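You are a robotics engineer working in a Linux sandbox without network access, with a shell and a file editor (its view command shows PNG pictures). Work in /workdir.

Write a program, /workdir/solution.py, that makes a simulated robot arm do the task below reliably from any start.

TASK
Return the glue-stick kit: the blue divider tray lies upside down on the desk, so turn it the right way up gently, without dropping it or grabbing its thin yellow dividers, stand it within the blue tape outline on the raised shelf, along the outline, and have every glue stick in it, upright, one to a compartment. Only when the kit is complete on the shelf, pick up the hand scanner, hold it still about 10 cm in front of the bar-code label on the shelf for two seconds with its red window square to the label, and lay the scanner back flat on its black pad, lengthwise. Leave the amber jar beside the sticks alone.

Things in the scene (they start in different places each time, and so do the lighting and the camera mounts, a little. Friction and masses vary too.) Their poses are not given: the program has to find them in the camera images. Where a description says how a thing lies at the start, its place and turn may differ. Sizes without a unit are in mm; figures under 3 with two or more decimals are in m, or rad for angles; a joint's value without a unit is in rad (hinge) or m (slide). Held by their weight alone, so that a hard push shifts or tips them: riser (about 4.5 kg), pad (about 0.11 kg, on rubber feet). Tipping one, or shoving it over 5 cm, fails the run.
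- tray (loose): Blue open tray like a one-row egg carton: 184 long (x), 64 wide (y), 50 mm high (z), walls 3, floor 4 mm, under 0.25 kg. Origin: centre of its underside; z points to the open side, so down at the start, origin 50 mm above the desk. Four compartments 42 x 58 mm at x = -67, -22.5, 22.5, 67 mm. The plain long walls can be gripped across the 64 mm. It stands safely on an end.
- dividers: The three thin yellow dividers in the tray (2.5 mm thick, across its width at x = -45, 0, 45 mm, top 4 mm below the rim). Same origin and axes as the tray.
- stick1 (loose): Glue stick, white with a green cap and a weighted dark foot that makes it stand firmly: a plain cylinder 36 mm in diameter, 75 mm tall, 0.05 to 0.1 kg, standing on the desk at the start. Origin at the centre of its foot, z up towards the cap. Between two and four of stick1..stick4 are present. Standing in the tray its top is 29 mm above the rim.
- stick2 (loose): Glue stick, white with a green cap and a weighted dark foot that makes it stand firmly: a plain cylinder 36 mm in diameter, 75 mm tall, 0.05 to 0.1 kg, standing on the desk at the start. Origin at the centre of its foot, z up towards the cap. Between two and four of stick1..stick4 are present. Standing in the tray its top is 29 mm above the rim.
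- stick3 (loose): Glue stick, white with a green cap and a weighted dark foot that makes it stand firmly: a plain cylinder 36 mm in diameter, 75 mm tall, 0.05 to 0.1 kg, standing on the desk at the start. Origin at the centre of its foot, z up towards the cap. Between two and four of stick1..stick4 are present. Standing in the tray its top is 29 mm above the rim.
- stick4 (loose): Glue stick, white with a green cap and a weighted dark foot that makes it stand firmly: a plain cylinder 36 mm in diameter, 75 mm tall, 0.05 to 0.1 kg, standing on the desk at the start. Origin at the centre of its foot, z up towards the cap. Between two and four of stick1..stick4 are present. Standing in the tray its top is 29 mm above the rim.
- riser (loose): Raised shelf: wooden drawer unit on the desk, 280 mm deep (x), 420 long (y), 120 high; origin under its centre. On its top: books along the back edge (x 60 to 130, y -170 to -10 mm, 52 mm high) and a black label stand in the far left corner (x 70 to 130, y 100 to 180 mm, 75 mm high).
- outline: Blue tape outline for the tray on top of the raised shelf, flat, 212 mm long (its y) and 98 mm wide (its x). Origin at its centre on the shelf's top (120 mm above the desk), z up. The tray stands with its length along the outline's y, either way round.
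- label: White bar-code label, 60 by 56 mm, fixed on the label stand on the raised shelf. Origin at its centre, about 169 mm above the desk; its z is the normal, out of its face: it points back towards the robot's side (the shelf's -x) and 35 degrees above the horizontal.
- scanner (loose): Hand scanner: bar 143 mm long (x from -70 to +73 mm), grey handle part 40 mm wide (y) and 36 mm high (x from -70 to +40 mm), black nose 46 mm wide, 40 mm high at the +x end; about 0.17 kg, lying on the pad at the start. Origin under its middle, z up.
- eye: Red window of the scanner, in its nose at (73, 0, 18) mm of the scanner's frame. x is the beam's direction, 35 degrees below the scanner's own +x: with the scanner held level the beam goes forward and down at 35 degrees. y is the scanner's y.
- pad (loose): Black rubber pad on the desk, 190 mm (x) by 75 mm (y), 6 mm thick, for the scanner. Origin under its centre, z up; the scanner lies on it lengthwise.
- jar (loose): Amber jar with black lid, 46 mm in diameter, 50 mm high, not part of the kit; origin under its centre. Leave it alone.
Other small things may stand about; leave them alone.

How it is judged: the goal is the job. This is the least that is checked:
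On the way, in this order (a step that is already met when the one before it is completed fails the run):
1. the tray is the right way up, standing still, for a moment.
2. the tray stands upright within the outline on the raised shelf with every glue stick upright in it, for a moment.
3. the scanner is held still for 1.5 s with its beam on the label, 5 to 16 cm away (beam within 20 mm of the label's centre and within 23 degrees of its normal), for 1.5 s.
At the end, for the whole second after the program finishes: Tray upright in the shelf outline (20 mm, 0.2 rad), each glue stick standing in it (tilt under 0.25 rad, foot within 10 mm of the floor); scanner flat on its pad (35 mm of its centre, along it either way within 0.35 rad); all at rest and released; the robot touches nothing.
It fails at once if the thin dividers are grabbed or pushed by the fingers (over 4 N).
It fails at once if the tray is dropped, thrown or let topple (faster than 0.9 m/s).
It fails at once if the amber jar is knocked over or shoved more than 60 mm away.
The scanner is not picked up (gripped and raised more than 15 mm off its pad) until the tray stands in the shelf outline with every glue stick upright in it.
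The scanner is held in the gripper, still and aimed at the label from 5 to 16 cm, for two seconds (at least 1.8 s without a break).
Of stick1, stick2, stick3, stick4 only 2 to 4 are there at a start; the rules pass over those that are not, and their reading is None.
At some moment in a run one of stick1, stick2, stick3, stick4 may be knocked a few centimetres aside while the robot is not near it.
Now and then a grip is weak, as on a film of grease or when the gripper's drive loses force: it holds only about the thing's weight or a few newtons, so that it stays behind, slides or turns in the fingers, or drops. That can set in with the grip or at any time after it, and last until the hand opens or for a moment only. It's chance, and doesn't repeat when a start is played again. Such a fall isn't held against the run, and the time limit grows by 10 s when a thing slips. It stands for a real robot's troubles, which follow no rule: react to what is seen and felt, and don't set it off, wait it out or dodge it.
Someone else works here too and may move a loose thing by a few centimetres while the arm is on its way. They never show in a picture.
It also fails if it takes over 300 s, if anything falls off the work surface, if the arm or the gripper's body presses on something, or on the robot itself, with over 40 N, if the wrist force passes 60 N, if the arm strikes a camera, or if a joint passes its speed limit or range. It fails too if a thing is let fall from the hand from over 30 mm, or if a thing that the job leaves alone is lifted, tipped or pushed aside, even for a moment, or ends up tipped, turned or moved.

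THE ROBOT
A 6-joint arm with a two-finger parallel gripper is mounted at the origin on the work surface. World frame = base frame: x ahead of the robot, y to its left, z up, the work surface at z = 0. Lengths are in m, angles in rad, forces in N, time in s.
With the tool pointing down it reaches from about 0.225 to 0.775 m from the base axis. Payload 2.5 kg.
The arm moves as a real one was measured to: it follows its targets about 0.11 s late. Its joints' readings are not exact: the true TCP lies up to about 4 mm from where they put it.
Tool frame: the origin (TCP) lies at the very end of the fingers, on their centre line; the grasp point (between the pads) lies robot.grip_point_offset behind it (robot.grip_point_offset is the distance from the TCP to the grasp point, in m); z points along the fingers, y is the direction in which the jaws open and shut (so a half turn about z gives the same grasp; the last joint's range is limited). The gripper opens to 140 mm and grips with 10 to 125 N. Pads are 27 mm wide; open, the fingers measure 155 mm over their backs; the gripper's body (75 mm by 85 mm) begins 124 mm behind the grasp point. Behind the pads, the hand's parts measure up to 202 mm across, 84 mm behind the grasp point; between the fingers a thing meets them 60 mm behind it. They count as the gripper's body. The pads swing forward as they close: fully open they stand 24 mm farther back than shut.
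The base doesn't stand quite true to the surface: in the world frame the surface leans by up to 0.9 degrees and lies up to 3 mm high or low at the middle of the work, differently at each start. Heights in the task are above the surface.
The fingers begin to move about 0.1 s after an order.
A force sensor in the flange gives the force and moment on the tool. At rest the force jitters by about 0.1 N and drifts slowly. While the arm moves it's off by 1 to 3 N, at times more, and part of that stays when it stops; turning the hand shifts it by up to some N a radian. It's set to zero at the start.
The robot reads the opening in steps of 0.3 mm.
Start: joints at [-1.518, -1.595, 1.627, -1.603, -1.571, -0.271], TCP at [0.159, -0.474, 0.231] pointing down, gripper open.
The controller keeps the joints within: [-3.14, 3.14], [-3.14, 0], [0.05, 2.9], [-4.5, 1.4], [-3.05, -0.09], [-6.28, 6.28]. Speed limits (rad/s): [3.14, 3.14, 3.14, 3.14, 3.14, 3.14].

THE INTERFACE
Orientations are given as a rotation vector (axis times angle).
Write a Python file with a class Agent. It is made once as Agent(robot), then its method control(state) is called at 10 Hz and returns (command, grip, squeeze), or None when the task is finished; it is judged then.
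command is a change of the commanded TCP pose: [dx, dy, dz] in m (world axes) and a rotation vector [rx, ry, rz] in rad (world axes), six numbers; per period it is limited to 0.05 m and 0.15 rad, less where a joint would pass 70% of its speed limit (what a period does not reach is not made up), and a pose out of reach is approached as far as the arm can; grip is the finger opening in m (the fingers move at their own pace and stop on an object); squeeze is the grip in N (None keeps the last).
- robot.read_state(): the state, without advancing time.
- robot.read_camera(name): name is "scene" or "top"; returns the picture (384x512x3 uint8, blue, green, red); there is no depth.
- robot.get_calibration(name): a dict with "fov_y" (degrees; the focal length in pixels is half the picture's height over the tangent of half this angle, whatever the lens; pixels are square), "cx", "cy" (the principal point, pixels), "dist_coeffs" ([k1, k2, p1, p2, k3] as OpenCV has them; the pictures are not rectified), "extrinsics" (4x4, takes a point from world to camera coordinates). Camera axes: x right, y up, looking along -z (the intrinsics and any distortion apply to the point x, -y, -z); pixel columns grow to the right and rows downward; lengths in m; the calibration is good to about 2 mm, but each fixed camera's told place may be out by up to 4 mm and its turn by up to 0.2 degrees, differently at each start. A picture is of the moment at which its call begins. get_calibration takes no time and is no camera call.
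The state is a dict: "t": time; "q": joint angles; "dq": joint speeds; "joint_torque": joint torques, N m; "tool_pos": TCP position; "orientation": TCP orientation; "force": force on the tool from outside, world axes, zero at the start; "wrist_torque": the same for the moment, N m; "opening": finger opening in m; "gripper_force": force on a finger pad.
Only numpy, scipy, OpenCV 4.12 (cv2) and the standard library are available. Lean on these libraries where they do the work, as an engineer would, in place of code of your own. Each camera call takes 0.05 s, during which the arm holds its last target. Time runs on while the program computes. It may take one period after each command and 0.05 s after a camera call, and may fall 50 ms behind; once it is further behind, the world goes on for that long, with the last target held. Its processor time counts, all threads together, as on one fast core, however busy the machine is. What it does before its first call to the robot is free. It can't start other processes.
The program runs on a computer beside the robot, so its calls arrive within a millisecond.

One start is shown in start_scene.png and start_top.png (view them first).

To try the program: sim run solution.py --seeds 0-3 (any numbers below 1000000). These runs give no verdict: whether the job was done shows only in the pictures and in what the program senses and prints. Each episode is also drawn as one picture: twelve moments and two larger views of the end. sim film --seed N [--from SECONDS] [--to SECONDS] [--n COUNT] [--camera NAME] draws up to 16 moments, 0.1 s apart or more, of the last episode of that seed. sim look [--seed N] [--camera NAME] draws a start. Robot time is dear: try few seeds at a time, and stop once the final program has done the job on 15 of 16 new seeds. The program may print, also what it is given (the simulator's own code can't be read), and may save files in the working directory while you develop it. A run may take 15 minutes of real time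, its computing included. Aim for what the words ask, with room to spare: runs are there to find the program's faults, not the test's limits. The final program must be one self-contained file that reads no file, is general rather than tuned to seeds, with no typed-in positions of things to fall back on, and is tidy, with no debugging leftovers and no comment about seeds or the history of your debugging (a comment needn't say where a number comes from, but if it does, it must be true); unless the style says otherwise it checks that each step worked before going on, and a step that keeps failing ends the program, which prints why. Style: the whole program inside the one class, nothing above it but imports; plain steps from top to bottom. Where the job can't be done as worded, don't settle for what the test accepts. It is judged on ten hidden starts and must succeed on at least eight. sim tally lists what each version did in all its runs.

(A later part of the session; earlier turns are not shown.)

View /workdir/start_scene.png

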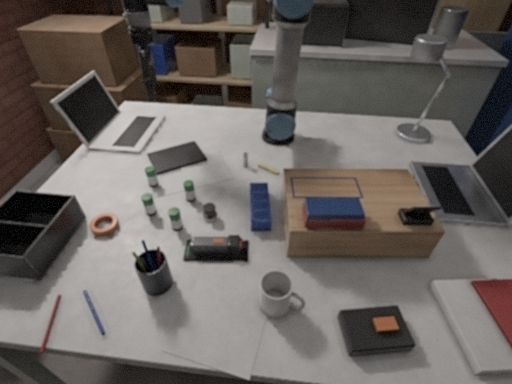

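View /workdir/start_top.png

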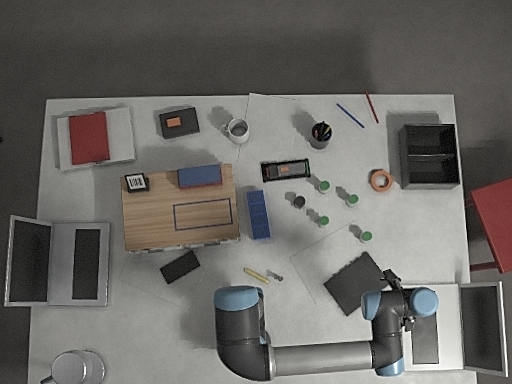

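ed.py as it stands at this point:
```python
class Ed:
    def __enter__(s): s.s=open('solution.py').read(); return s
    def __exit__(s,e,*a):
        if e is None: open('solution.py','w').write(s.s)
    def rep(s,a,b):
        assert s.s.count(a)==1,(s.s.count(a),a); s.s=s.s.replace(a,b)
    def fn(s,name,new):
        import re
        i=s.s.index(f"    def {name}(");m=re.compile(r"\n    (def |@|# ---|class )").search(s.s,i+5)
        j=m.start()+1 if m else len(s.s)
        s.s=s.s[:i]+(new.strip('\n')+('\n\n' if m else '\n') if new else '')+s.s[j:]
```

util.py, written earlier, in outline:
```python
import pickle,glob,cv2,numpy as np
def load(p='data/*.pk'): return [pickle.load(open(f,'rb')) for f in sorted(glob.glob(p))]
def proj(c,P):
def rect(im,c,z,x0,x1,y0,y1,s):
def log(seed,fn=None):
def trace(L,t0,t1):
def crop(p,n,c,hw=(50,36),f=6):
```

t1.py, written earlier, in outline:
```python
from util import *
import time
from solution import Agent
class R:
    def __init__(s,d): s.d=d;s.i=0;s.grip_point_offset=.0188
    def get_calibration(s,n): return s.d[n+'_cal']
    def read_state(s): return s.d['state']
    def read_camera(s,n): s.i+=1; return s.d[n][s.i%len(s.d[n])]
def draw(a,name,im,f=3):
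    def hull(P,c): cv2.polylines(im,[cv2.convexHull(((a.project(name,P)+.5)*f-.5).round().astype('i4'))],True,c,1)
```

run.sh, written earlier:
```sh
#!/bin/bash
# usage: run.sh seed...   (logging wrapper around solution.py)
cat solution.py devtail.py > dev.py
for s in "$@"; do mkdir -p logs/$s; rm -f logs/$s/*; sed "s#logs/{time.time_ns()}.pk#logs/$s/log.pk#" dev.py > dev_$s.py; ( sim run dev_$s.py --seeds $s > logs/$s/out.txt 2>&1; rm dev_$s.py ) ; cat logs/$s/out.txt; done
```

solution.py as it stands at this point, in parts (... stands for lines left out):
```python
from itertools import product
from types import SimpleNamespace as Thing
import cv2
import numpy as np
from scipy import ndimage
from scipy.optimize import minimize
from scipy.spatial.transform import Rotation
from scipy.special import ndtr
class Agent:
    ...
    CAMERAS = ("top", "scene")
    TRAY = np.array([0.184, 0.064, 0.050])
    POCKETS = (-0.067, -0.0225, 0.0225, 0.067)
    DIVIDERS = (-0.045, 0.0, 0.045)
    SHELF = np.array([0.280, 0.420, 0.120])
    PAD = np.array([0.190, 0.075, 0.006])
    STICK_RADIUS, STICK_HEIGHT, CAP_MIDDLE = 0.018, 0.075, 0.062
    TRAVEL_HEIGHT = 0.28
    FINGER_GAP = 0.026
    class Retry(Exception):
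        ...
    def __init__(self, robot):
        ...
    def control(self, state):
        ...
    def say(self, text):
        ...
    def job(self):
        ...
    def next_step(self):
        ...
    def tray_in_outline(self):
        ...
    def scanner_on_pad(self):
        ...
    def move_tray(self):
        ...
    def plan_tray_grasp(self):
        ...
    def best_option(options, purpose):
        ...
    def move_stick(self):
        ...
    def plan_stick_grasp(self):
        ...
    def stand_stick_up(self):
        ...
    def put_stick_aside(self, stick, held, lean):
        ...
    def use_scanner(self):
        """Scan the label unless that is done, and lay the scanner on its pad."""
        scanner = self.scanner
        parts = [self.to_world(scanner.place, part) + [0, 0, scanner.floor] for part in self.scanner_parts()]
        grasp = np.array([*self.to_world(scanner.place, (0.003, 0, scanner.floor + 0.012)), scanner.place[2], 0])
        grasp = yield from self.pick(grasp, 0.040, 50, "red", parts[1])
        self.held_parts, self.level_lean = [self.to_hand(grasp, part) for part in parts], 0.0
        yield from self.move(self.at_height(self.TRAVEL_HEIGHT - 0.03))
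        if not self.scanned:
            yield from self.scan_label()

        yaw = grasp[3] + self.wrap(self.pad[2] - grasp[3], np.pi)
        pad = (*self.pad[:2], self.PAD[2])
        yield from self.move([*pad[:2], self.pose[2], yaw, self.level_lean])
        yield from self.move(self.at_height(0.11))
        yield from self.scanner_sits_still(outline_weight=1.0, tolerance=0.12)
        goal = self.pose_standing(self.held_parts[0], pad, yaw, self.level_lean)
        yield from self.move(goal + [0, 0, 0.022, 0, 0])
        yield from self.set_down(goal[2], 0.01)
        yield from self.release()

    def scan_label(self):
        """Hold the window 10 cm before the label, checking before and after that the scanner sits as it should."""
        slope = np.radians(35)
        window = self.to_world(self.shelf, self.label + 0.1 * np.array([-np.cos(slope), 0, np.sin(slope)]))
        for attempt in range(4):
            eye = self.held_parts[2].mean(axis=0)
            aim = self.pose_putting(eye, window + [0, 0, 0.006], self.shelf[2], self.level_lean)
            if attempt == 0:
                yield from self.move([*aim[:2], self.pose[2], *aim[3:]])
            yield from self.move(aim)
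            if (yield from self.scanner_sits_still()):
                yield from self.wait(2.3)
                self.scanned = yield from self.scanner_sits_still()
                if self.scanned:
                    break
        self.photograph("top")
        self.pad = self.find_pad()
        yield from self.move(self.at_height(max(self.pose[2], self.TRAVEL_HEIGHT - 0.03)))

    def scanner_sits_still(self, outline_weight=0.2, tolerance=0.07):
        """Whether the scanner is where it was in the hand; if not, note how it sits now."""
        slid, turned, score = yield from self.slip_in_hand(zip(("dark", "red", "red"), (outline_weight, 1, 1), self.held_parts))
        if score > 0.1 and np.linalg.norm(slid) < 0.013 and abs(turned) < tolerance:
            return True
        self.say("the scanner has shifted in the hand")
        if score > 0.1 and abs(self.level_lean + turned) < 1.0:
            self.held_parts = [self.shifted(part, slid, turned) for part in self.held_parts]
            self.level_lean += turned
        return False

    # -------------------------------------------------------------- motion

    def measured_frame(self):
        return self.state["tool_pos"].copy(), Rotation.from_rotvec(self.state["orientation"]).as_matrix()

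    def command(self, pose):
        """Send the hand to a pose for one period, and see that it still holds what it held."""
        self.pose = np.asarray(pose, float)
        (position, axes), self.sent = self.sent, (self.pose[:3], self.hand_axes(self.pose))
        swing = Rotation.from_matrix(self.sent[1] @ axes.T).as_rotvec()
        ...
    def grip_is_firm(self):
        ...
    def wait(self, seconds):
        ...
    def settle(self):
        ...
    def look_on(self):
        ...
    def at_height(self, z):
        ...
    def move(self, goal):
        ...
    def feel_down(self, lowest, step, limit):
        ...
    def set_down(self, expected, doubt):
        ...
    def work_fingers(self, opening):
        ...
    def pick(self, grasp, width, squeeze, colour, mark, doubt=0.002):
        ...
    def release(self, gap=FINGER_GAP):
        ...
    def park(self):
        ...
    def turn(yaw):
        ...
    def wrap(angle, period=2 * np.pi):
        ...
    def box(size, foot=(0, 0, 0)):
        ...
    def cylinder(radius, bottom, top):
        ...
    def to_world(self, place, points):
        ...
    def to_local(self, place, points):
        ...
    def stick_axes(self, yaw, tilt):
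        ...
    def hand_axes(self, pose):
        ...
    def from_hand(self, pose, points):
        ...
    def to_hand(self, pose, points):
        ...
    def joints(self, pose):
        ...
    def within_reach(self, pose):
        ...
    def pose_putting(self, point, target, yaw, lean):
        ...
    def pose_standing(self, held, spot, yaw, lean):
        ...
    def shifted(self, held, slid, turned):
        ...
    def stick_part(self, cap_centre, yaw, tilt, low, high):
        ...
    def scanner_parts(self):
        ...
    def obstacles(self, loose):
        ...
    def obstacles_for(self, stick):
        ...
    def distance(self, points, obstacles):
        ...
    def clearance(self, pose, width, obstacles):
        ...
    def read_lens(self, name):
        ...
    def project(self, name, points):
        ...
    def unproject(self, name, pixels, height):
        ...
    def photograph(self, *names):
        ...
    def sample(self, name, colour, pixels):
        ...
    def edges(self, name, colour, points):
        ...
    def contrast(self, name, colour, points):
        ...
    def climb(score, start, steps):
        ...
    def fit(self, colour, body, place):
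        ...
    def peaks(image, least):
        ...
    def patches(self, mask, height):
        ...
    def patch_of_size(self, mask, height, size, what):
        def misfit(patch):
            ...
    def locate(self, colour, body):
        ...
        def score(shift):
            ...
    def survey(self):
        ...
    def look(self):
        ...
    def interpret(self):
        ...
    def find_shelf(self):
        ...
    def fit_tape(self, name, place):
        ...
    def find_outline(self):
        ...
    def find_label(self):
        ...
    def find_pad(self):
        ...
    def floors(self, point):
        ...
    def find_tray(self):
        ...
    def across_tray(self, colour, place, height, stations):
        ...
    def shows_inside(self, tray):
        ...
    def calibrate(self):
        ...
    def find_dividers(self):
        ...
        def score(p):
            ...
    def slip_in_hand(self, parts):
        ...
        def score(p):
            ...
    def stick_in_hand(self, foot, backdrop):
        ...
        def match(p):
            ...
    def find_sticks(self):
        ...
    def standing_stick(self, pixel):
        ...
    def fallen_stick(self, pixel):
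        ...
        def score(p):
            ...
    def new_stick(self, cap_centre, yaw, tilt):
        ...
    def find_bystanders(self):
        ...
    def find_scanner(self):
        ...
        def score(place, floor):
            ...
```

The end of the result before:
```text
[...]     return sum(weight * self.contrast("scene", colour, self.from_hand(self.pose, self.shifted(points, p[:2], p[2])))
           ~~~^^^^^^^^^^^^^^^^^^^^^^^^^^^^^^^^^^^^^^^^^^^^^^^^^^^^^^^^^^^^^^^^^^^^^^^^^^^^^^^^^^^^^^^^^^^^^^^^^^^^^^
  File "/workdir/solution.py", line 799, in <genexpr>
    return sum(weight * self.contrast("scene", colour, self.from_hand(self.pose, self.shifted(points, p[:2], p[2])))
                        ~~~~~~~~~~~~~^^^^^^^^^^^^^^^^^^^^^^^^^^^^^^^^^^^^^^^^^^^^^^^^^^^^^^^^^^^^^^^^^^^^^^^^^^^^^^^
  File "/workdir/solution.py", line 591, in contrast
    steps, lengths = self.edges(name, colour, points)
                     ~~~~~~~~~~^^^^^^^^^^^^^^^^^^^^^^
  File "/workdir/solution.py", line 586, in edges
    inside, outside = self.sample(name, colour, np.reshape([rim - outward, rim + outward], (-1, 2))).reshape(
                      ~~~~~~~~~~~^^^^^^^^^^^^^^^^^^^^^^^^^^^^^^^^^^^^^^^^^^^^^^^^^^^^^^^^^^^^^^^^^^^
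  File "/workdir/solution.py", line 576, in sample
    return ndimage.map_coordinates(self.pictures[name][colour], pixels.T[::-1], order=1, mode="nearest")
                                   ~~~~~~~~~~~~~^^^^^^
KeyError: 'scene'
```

```bash
cd /workdir; python3 - <<'E'
from ed import Ed
with Ed() as e:
    e.fn('scan_label','''
    def scan_label(self):
        """Hold the window 10 cm before the label; that counts if the scanner has not shifted in the hand meanwhile."""
        yield from self.move(self.aiming_pose() + [0, 0, 0.03, 0, 0])
        yield from self.scanner_sits_still()
        for _ in range(3):
            yield from self.move(self.aiming_pose())
            yield from self.wait(2.5)
            self.scanned = yield from self.scanner_sits_still()
            if self.scanned:
                break
        self.photograph("top")
        self.pad = self.find_pad()
        yield from self.move(self.at_height(self.pose[2] + 0.03))

    def aiming_pose(self):
        """With the scanner level, its beam runs along the label's normal."""
        slope = np.radians(35)
        spot = self.to_world(self.shelf, self.label + 0.1 * np.array([-np.cos(slope), 0, np.sin(slope)]))
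        bar = self.held_parts[0]
        return self.pose_standing(bar, spot - self.turn(self.shelf[2]) @ (0.0715, 0, 0.018), self.shelf[2], self.level_lean)
''')
    e.fn('scanner_sits_still','''
    def scanner_sits_still(self, outline_weight=0.2, tolerance=0.07):
        """Note how the scanner sits in the hand, and tell whether that is as before."""
        slid, turned, score = yield from self.slip_in_hand(zip(("dark", "red", "red"), (outline_weight, 1, 1), self.held_parts))
        if score < 0.09 or abs(self.level_lean + turned) > 1.0:
            self.say("cannot make out the scanner in the hand")
            return False
        if abs(turned) < tolerance:
            slid, turned = slid * [0, 1] if np.linalg.norm(slid) < 0.013 else slid, 0.0
        self.held_parts = [self.shifted(part, slid, turned) for part in self.held_parts]
        self.level_lean += turned
        still = not turned and np.linalg.norm(slid) < 0.006
        if turned:
            self.say("the scanner has turned in the hand")
        return still
''')
E
echo '{"move_stick":[2.6,None,3.0,None,1.8],"use_scanner":[3.0]}' > drops/3; ./run.sh 2 3 | sed 's/np.float64//g'
```

```text
seed 2: ran (310.5 s, 27.3 s of it while the program computed)
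  peaks (forces smoothed over 0.04 s; joint_speed as a share of its limit): {'wrist_N': 8.36, 'joint_speed': 0.54}; upsets: ['tray was moved 19 mm at 4.5 s', 'stick4 knocked at 58.8 s']
  printed:
      0.0 s  move_tray
    DBG   moved [ 0.01461986 -0.0070083 ]
      5.5 s  it has been moved
      look 9 tray h0.05 fl0.0 [ 0.527 -0.097 -0.29 ] off[ 0.022 -0.307] y-0.06 s0.27 [None 0.00 [ 0.56  -0.416] 0.08] [None 0.00 [ 0.627 -0.277] 0.08] [None 0.00 [ 0.41  -0.331] 0.07]
      9.4 s  move_tray
    DBG   moved [-0.001  0.001]
    DBG   in hand [ 0.     0.004 -0.044] 0.1
    DBG   in hand [ 0.     0.001 -0.043] 0.1
    DBG   touch True 0.0072
    DBG   top error [-0.005  0.    -0.   ]
      look 32 tray h0.184 fl0.12 [0.508 0.213 1.564] off[0.005 0.003] y9.00 s0.30 [None 0.00 [ 0.555 -0.416] 0.07] [None 0.00 [ 0.622 -0.277] 0.08] [None 0.00 [ 0.405 -0.331] 0.07]
     31.9 s  move_tray
    DBG   moved [-0. -0.]
     42.3 s  the grip is weak: setting down and gripping again
    DBG   in hand [ 0.003 -0.003  0.001] 0.09
    DBG   in hand [ 0.007 -0.005 -0.006] 0.09
    DBG   touch True 0.0001
    DBG   top error [-0.002  0.    -0.   ]
    DBG   scene error -0.0030 0.0047 1.63
      look 57 tray h0.05 fl0.12 [0.503 0.212 1.56 ] off[-0.     0.002] y0.13 s0.27 [None 0.00 [ 0.555 -0.416] 0.07] [None 0.00 [ 0.622 -0.277] 0.08] [None 0.00 [ 0.405 -0.331] 0.07]
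     57.0 s  move_stick
    DBG   moved [-0.001 -0.   ]
      TEST DROP 66.2 [ 0.555 -0.416  0.246]
       FORCE 66.5 0.0 z=0.280
     66.8 s  it slipped out of the hand
      look 69 tray h0.05 fl0.12 [0.503 0.212 1.56 ] off[-0.     0.002] y0.13 s0.27 [None 0.00 [ 0.623 -0.277] 0.08] [None 0.00 [ 0.378 -0.298] 0.07] [('FALLEN', (3.08), (1.57)) 0.00 [ 0.462 -0.403] 0.30]
     69.5 s  stand_stick_up
    DBG   moved [0.001 0.   ]
    DBG   touch True 0.0023
      look 97 tray h0.05 fl0.12 [0.503 0.212 1.56 ] off[-0.     0.002] y0.13 s0.28 [None 0.00 [ 0.622 -0.277] 0.08] [None 0.00 [ 0.5   -0.085] 0.08] [None 0.00 [ 0.378 -0.298] 0.07]
     96.5 s  move_stick
    DBG   moved [0. 0.]
      TEST DROP 106.5 [ 0.558 -0.023  0.28 ]
       FORCE 106.7 0.0 z=0.280
    107.1 s  it slipped out of the hand
      look 110 tray h0.05 fl0.12 [0.503 0.212 1.56 ] off[0.    0.002] y0.13 s0.27 [None 0.00 [ 0.501 -0.085] 0.08] [None 0.00 [ 0.378 -0.298] 0.07] [('FALLEN', (-1.99), (1.57)) 0.00 [ 0.419 -0.168] 0.33]
    110.5 s  stand_stick_up
    DBG   moved [-0.002 -0.002]
    DBG   touch True -0.0048
      look 131 tray h0.05 fl0.12 [0.503 0.212 1.56 ] off[-0.     0.002] y0.13 s0.27 [None 0.00 [ 0.555 -0.416] 0.08] [None 0.00 [ 0.5   -0.084] 0.08] [None 0.00 [ 0.378 -0.298] 0.07]
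    131.4 s  move_stick
    DBG   moved [-0. -0.]
    DBG   stick -0.0028 -0.0093 -0.48
    DBG   stick 0.0008 -0.0013 -0.47
    DBG   touch True -0.0025
      look 153 tray h0.05 fl0.12 [0.503 0.212 1.56 ] off[0.    0.002] y0.08 s0.27 [1 0.12 [0.003 0.003] 0.09] [None 0.00 [ 0.5   -0.085] 0.08] [None 0.00 [ 0.378 -0.298] 0.07]
    152.7 s  move_stick
    DBG   moved [0.001 0.   ]
      TEST DROP 163.2 [0.503 0.234 0.28 ]
    DBG   stick -0.0022 -0.0084 -0.73
       FORCE 163.5 0.0 z=0.277
    163.7 s  it slipped out of the hand
      look 168 tray h0.05 fl0.12 [0.503 0.212 1.56 ] off[-0.     0.002] y0.07 s0.25 [2 0.12 [0.007 0.005] 0.08] [None 0.00 [ 0.378 -0.298] 0.07] [1 0.12 [0.002 0.005] 0.08]
    167.5 s  move_stick
    DBG   moved [-0. -0.]
    DBG   stick -0.0015 -0.0075 -0.60
    DBG   stick 0.0003 -0.0017 -0.72
    DBG   touch True -0.0032
      look 188 tray h0.05 fl0.12 [0.503 0.212 1.56 ] off[-0.     0.002] y0.02 s0.24 [0 0.12 [0.003 0.004] 0.08] [2 0.12 [0.007 0.005] 0.08] [1 0.12 [0.003 0.005] 0.07]
    188.2 s  use_scanner
    DBG   moved [-0.001  0.004]
      TEST DROP 201.8 [0.59  0.167 0.25 ]
       FORCE 202.0 0.0 z=0.250
    202.4 s  it slipped out of the hand
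      look 207 tray h0.05 fl0.12 [0.503 0.212 1.56 ] off[-0.     0.002] y0.01 s0.23 [0 0.12 [0.002 0.003] 0.09] [2 0.12 [0.006 0.006] 0.08] [1 0.12 [0.003 0.005] 0.07]
    206.9 s  use_scanner
    DBG   moved [-0.009  0.012]
    213.4 s  it has been moved
      look 218 tray h0.05 fl0.12 [0.503 0.212 1.56 ] off[-0.     0.002] y0.01 s0.23 [0 0.12 [0.002 0.003] 0.09] [2 0.12 [0.006 0.006] 0.08] [1 0.12 [0.003 0.006] 0.07]
    218.1 s  use_scanner
    DBG   moved [ 0.004 -0.001]
    228.0 s  the fingers closed to 0 mm
      look 234 tray h0.05 fl0.12 [0.503 0.212 1.56 ] off[-0.     0.002] y0.01 s0.23 [0 0.12 [0.002 0.003] 0.09] [2 0.12 [0.006 0.006] 0.08] [1 0.12 [0.003 0.006] 0.07]
    233.6 s  use_scanner
    DBG   moved [-0.001  0.011]
    240.2 s  it has been moved
      look 245 tray h0.05 fl0.12 [0.503 0.212 1.56 ] off[-0.     0.002] y0.01 s0.23 [0 0.12 [0.002 0.003] 0.09] [2 0.12 [0.006 0.006] 0.08] [1 0.12 [0.003 0.006] 0.07]
    244.9 s  use_scanner
    DBG   moved [-0.038  0.019]
    251.8 s  it has been moved
      look 257 tray h0.05 fl0.12 [0.503 0.212 1.56 ] off[0.    0.002] y0.01 s0.23 [0 0.12 [0.002 0.003] 0.09] [2 0.12 [0.006 0.006] 0.08] [1 0.12 [0.003 0.005] 0.07]
    256.5 s  use_scanner
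    DBG   moved [ 0.008 -0.002]
    263.2 s  it has been moved
      look 268 tray h0.05 fl0.12 [0.503 0.212 1.56 ] off[-0.     0.002] y0.01 s0.23 [0 0.12 [0.002 0.003] 0.09] [2 0.12 [0.006 0.006] 0.08] [1 0.12 [0.003 0.005] 0.07]
    267.9 s  use_scanner
    DBG   moved [-0.017 -0.003]
    274.8 s  it has been moved
      look 280 tray h0.05 fl0.12 [0.503 0.212 1.56 ] off[0.    0.002] y0.01 s0.23 [0 0.12 [0.002 0.003] 0.09] [2 0.12 [0.006 0.006] 0.08] [1 0.12 [0.003 0.006] 0.07]
    279.5 s  use_scanner
    DBG   moved [-0.041  0.022]
    286.5 s  it has been moved
      look 291 tray h0.05 fl0.12 [0.503 0.212 1.56 ] off[0.    0.002] y0.01 s0.23 [0 0.12 [0.002 0.003] 0.09] [2 0.12 [0.006 0.006] 0.08] [1 0.12 [0.003 0.005] 0.07]
    291.2 s  use_scanner
    DBG   moved [-0.002  0.006]
    301.3 s  the fingers closed to 0 mm
      look 307 tray h0.05 fl0.12 [0.503 0.212 1.56 ] off[-0.     0.002] y0.01 s0.23 [0 0.12 [0.002 0.003] 0.09] [2 0.12 [0.006 0.006] 0.08] [1 0.12 [0.003 0.006] 0.07]
    306.8 s  stopping: use_scanner keeps failing
seed 2 drawn, picture: /workdir/pics/film_33_2.png
1 run
seed 3: ran (102.14 s, 5.09 s of it while the program computed)
  peaks (forces smoothed over 0.04 s; joint_speed as a share of its limit): {'wrist_N': 17.0, 'joint_speed': 0.53}; upsets: ['tray was moved 25 mm at 2.7 s', 'stick4 knocked at 36.8 s']
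  printed:
      0.0 s  move_tray
    DBG   moved [-0.01270734  0.02090445]
      4.7 s  it has been moved
      look 8 tray h0.05 fl0.0 [ 0.412 -0.053 -0.306] off[-0.082 -0.203] y-0.04 s0.30 [None 0.00 [ 0.424 -0.386] 0.10] [None 0.00 [ 0.396 -0.291] 0.09] [None 0.00 [ 0.565 -0.292] 0.09]
      7.9 s  move_tray
    DBG   moved [-0. -0.]
    DBG   in hand [0.004 0.007 0.01 ] 0.11
    DBG   in hand [-0.001  0.001  0.005] 0.1
    DBG   touch True -0.0017
    DBG   top error [0. 0. 0.]
      look 30 tray h0.184 fl0.12 [0.49  0.149 1.592] off[-0.    -0.002] y9.00 s0.29 [None 0.00 [ 0.425 -0.386] 0.10] [None 0.00 [ 0.566 -0.291] 0.09] [None 0.00 [ 0.396 -0.291] 0.09]
     30.0 s  move_tray
    DBG   moved [-0.002 -0.001]
    DBG   in hand [0.003 0.008 0.026] 0.08
    DBG   in hand [ 0.001 -0.001 -0.033] 0.07
    DBG   touch True 0.0001
    DBG   top error [-0.004 -0.    -0.   ]
    DBG   scene error 0.0022 -0.0027 1.45
      look 53 tray h0.05 fl0.12 [ 0.49   0.153 -1.545] off[0.001 0.002] y0.11 s0.27 [None 0.00 [ 0.425 -0.386] 0.10] [None 0.00 [ 0.396 -0.291] 0.09] [None 0.00 [ 0.542 -0.22 ] 0.09]
     52.9 s  move_stick
    DBG   moved [0. 0.]
      TEST DROP 63.2 [0.475 0.042 0.28 ]
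       FORCE 63.4 0.0 z=0.280
     63.8 s  it slipped out of the hand
      look 67 tray h0.05 fl0.12 [ 0.49   0.153 -1.545] off[0.001 0.002] y0.10 s0.25 [None 0.00 [ 0.396 -0.29 ] 0.09] [None 0.12 [0.488 0.158] 0.08] [None 0.00 [ 0.542 -0.22 ] 0.09]
     67.1 s  move_stick
    DBG   moved [-0.001 -0.   ]
     74.0 s  the grip is weak: setting down and gripping again
    DBG   stick -0.0007 -0.0075 -0.72
    DBG   stick 0.0016 -0.0009 -0.86
     82.3 s  the stick caught on an edge
     84.8 s  the stick caught on an edge
     87.3 s  the stick caught on an edge
     90.0 s  the stick caught on an edge
    DBG   touch True -0.0033
      look 100 tray h0.05 fl0.12 [ 0.482  0.119 -1.459] off[-0.008 -0.032] y0.06 s0.19 [('FALLEN', (-1.98), (1.57)) 0.12 [0.56  0.058] 0.40] [None 0.00 [ 0.542 -0.22 ] 0.09] [0 0.12 [-0.004  0.015] 0.12]
     99.7 s  stand_stick_up
     99.7 s  stopping: there is no room to grasp the fallen stick
seed 3 drawn, picture: /workdir/pics/film_34_3.png
1 run
```

```bash
cd /workdir; python3 -c "
from util import *
L,P=log(2);Q=[p for p in P if p['who']=='look:look']
o=[crop(p,n,c,(55,45),4) for p,c in ((Q[4],(.46,-.38,.03)),(Q[6],(.43,-.18,.03)),(Q[11],(.58,.1,.1))) for n in ('top','scene')]
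L,P=log(3);Q=[p for p in P if p['t']>60]
o+=[crop(p,n,(.49,.13,.16),(55,45),4) for p in Q if 'pick' not in p['who'] for n in ('top','scene') if n in p]
grid(o,4)"; sim film --seed 3 --from 78 --to 97 --n 12
```

View /tmp/a.png

```text
picture: /workdir/pics/part_1_3.png
```

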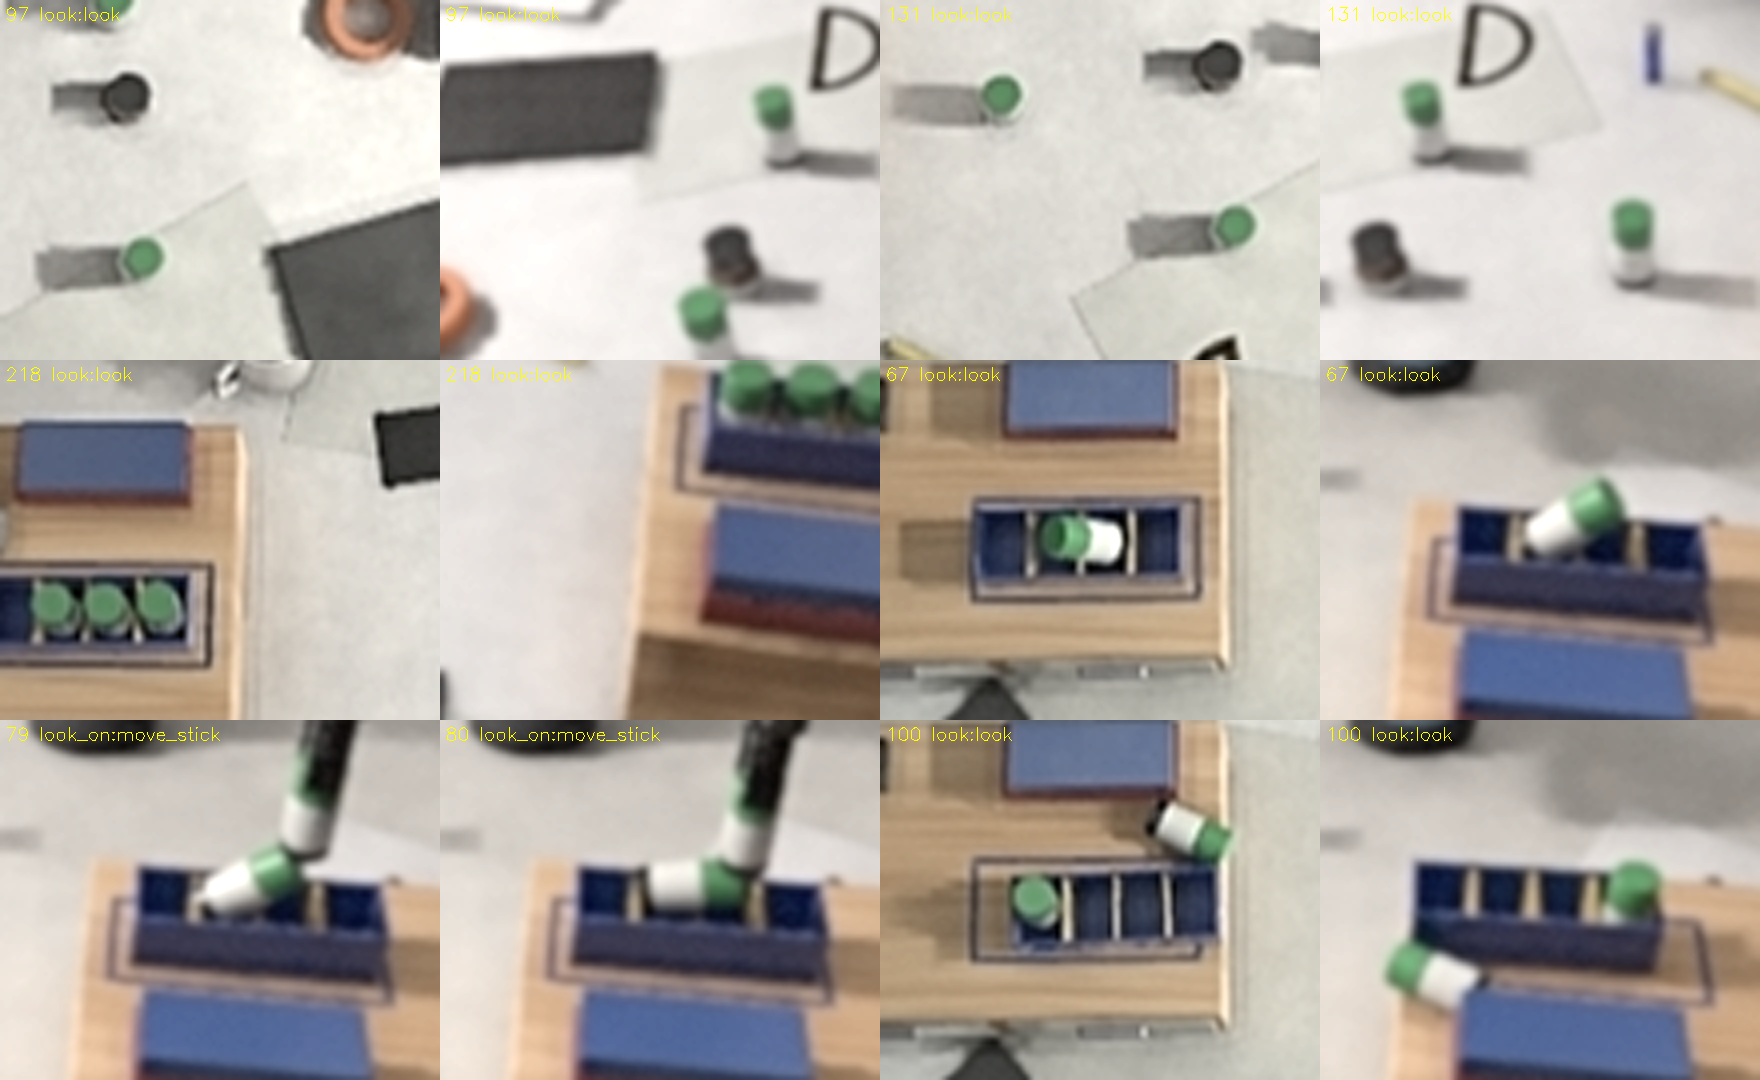

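```bash
cd /workdir; cat > t7.py <<'E'
from t1 import *
import sys
for s in map(int,sys.argv[1:]):
    L,P=log(s)
    for p in [p for p in P if p['who']=='look:look' and p['t']<215]:
        a=at(p);a.tray_fix=p['know'].get('tray_fix',np.zeros(3));a.tray=None;a.tray=a.find_tray()
        if not a.tray.upright: continue
        fs=a.fallen_stick;ss=a.standing_stick
        def st(px):
            k=ss(px)
            if k.floor>.1 or k.score<.03:
                f=fs(px);c=f.cap.mean(0)
                parts=[round(a.contrast(n,col,a.stick_part(c,f.place[2],f.tilt,lo,hi)),2) for col,lo,hi in(("green",.049,.075),("light",.008,.049),("dark",0,.008)) for n in a.CAMERAS]
                print(s,round(p['t']),k.pocket,round(k.score,3),'|',c,round(f.place[2],2),round(f.tilt,2),round(f.score,2),np.array(parts))
            return k
        a.standing_stick=st;a.find_sticks()
E
python3 t7.py 0 9 10 2 3; python3 -c "
from util import *
L,P=log(2);Q=[p for p in P if p['who']=='look:look']
grid([crop(Q[11],n,(.55,.3,.14),(55,45),7) for n in ('top','scene')],2)"
```

View /tmp/a.png

```text
0 78 1 0.093 | [0.505 0.22  0.181] 1.51 0.83 0.26 [0.12 0.08 0.09 0.05 0.23 0.11]
0 99 1 0.082 | [0.505 0.221 0.186] -0.13 0.87 0.23 [ 0.11  0.08  0.11 -0.11  0.13  0.09]
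0 99 2 0.075 | [0.514 0.175 0.183] 1.56 0.79 0.21 [0.09 0.06 0.09 0.04 0.21 0.08]
0 119 0 0.086 | [0.5   0.266 0.189] -0.11 0.91 0.2 [ 0.1   0.08 -0.04 -0.16  0.13  0.13]
0 119 2 0.076 | [0.513 0.175 0.184] 1.56 0.81 0.21 [0.09 0.06 0.07 0.04 0.21 0.07]
0 119 1 0.064 | [0.506 0.22  0.184] -1.76 1.52 0.19 [ 0.09  0.07  0.   -0.02  0.07  0.1 ]
0 139 3 0.087 | [0.519 0.13  0.183] 0.02 0.84 0.22 [ 0.11  0.08  0.11 -0.09  0.08  0.07]
0 139 0 0.086 | [0.5   0.266 0.19 ] -0.1 0.91 0.2 [ 0.1   0.08 -0.04 -0.16  0.13  0.13]
0 139 2 0.064 | [0.514 0.176 0.183] 0.0 1.43 0.19 [ 0.08  0.06  0.11  0.04  0.21 -0.03]
0 139 1 0.064 | [0.506 0.22  0.185] -1.74 1.51 0.18 [ 0.09  0.07  0.   -0.03  0.07  0.1 ]
0 172 3 0.088 | [0.519 0.13  0.185] -0.06 0.89 0.22 [ 0.12  0.08  0.09 -0.07  0.09  0.04]
0 172 0 0.086 | [0.501 0.267 0.185] -1.61 0.18 0.2 [ 0.1   0.09  0.13 -0.07  0.01  0.04]
0 172 2 0.064 | [0.514 0.176 0.183] 0.01 1.44 0.19 [ 0.09  0.06  0.11  0.04  0.21 -0.03]
0 172 1 0.063 | [0.506 0.22  0.185] -1.73 1.49 0.18 [ 0.09  0.07  0.01 -0.02  0.07  0.1 ]
9 77 1 0.103 | [0.523 0.175 0.186] 1.21 0.93 0.28 [ 0.13  0.1   0.07 -0.1   0.13  0.23]
9 97 2 0.089 | [0.526 0.129 0.183] 1.47 0.8 0.25 [ 0.11  0.08  0.12 -0.01  0.23  0.07]
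9 97 1 0.092 | [0.52  0.18  0.179] -3.12 0.91 0.25 [0.12 0.08 0.12 0.02 0.15 0.05]
9 128 2 0.09 | [0.526 0.129 0.183] 1.46 0.8 0.25 [ 0.11  0.08  0.12 -0.01  0.24  0.07]
9 128 1 0.092 | [0.523 0.178 0.186] -1.56 0.65 0.23 [ 0.12  0.08  0.11 -0.02  0.11  0.  ]
10 100 1 0.071 | [0.467 0.194 0.177] 1.45 0.79 0.19 [0.08 0.06 0.08 0.01 0.22 0.04]
10 122 2 0.08 | [0.479 0.237 0.182] -0.29 1.02 0.19 [ 0.08  0.07  0.06 -0.13  0.18  0.12]
10 122 1 0.065 | [0.469 0.189 0.179] 1.33 0.72 0.18 [0.07 0.06 0.1  0.   0.21 0.04]
10 139 2 0.08 | [0.479 0.237 0.182] -0.27 1.02 0.19 [ 0.08  0.07  0.06 -0.14  0.18  0.12]
10 139 1 0.065 | [0.469 0.189 0.179] 1.33 0.72 0.18 [ 0.07  0.06  0.1  -0.    0.21  0.05]
10 172 2 0.08 | [0.48  0.237 0.182] -0.26 1.04 0.19 [ 0.08  0.07  0.06 -0.14  0.19  0.11]
10 172 1 0.064 | [0.468 0.189 0.179] 1.34 0.71 0.17 [ 0.07  0.06  0.1  -0.    0.22  0.05]
2 69 None 0.001 | [ 0.437 -0.401  0.018] 3.08 1.57 0.3 [0.08 0.03 0.22 0.03 0.65 0.06]
2 110 None 0.004 | [ 0.409 -0.19   0.018] -1.99 1.57 0.33 [0.08 0.04 0.45 0.   0.72 0.17]
2 153 1 0.087 | [0.501 0.191 0.177] 1.39 0.74 0.25 [0.1  0.08 0.09 0.03 0.25 0.06]
2 168 1 0.083 | [0.502 0.239 0.186] -0.28 0.9 0.2 [ 0.09  0.08  0.11 -0.08  0.09  0.08]
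2 168 2 0.079 | [0.5   0.191 0.177] 1.41 0.72 0.22 [0.1  0.07 0.09 0.03 0.24 0.05]
2 188 0 0.083 | [0.501 0.145 0.181] -0.21 1.63 0.2 [ 0.1   0.08  0.07  0.03  0.14 -0.06]
2 188 2 0.082 | [0.501 0.239 0.186] -0.29 0.89 0.2 [ 0.09  0.08  0.1  -0.08  0.09  0.08]
2 188 1 0.069 | [0.503 0.193 0.184] -0.24 0.91 0.17 [ 0.08  0.07  0.1  -0.08  0.07  0.08]
2 207 0 0.086 | [0.5   0.146 0.178] 0.61 1.71 0.2 [ 0.09  0.07  0.1   0.02  0.19 -0.03]
2 207 2 0.084 | [0.498 0.24  0.178] -0.22 0.58 0.22 [0.09 0.08 0.12 0.04 0.14 0.01]
2 207 1 0.066 | [0.499 0.194 0.176] -2.51 0.81 0.17 [0.08 0.05 0.01 0.04 0.19 0.07]
3 67 None 0.077 | [0.486 0.153 0.192] 1.6 1.48 0.32 [0.1  0.06 0.7  0.12 0.45 0.07]
3 100 None 0.013 | [0.55  0.035 0.138] -1.98 1.57 0.4 [0.14 0.09 0.43 0.24 0.5  0.13]
3 100 0 0.117 | [0.489 0.19  0.178] 1.33 0.81 0.29 [0.12 0.11 0.12 0.06 0.22 0.08]
```

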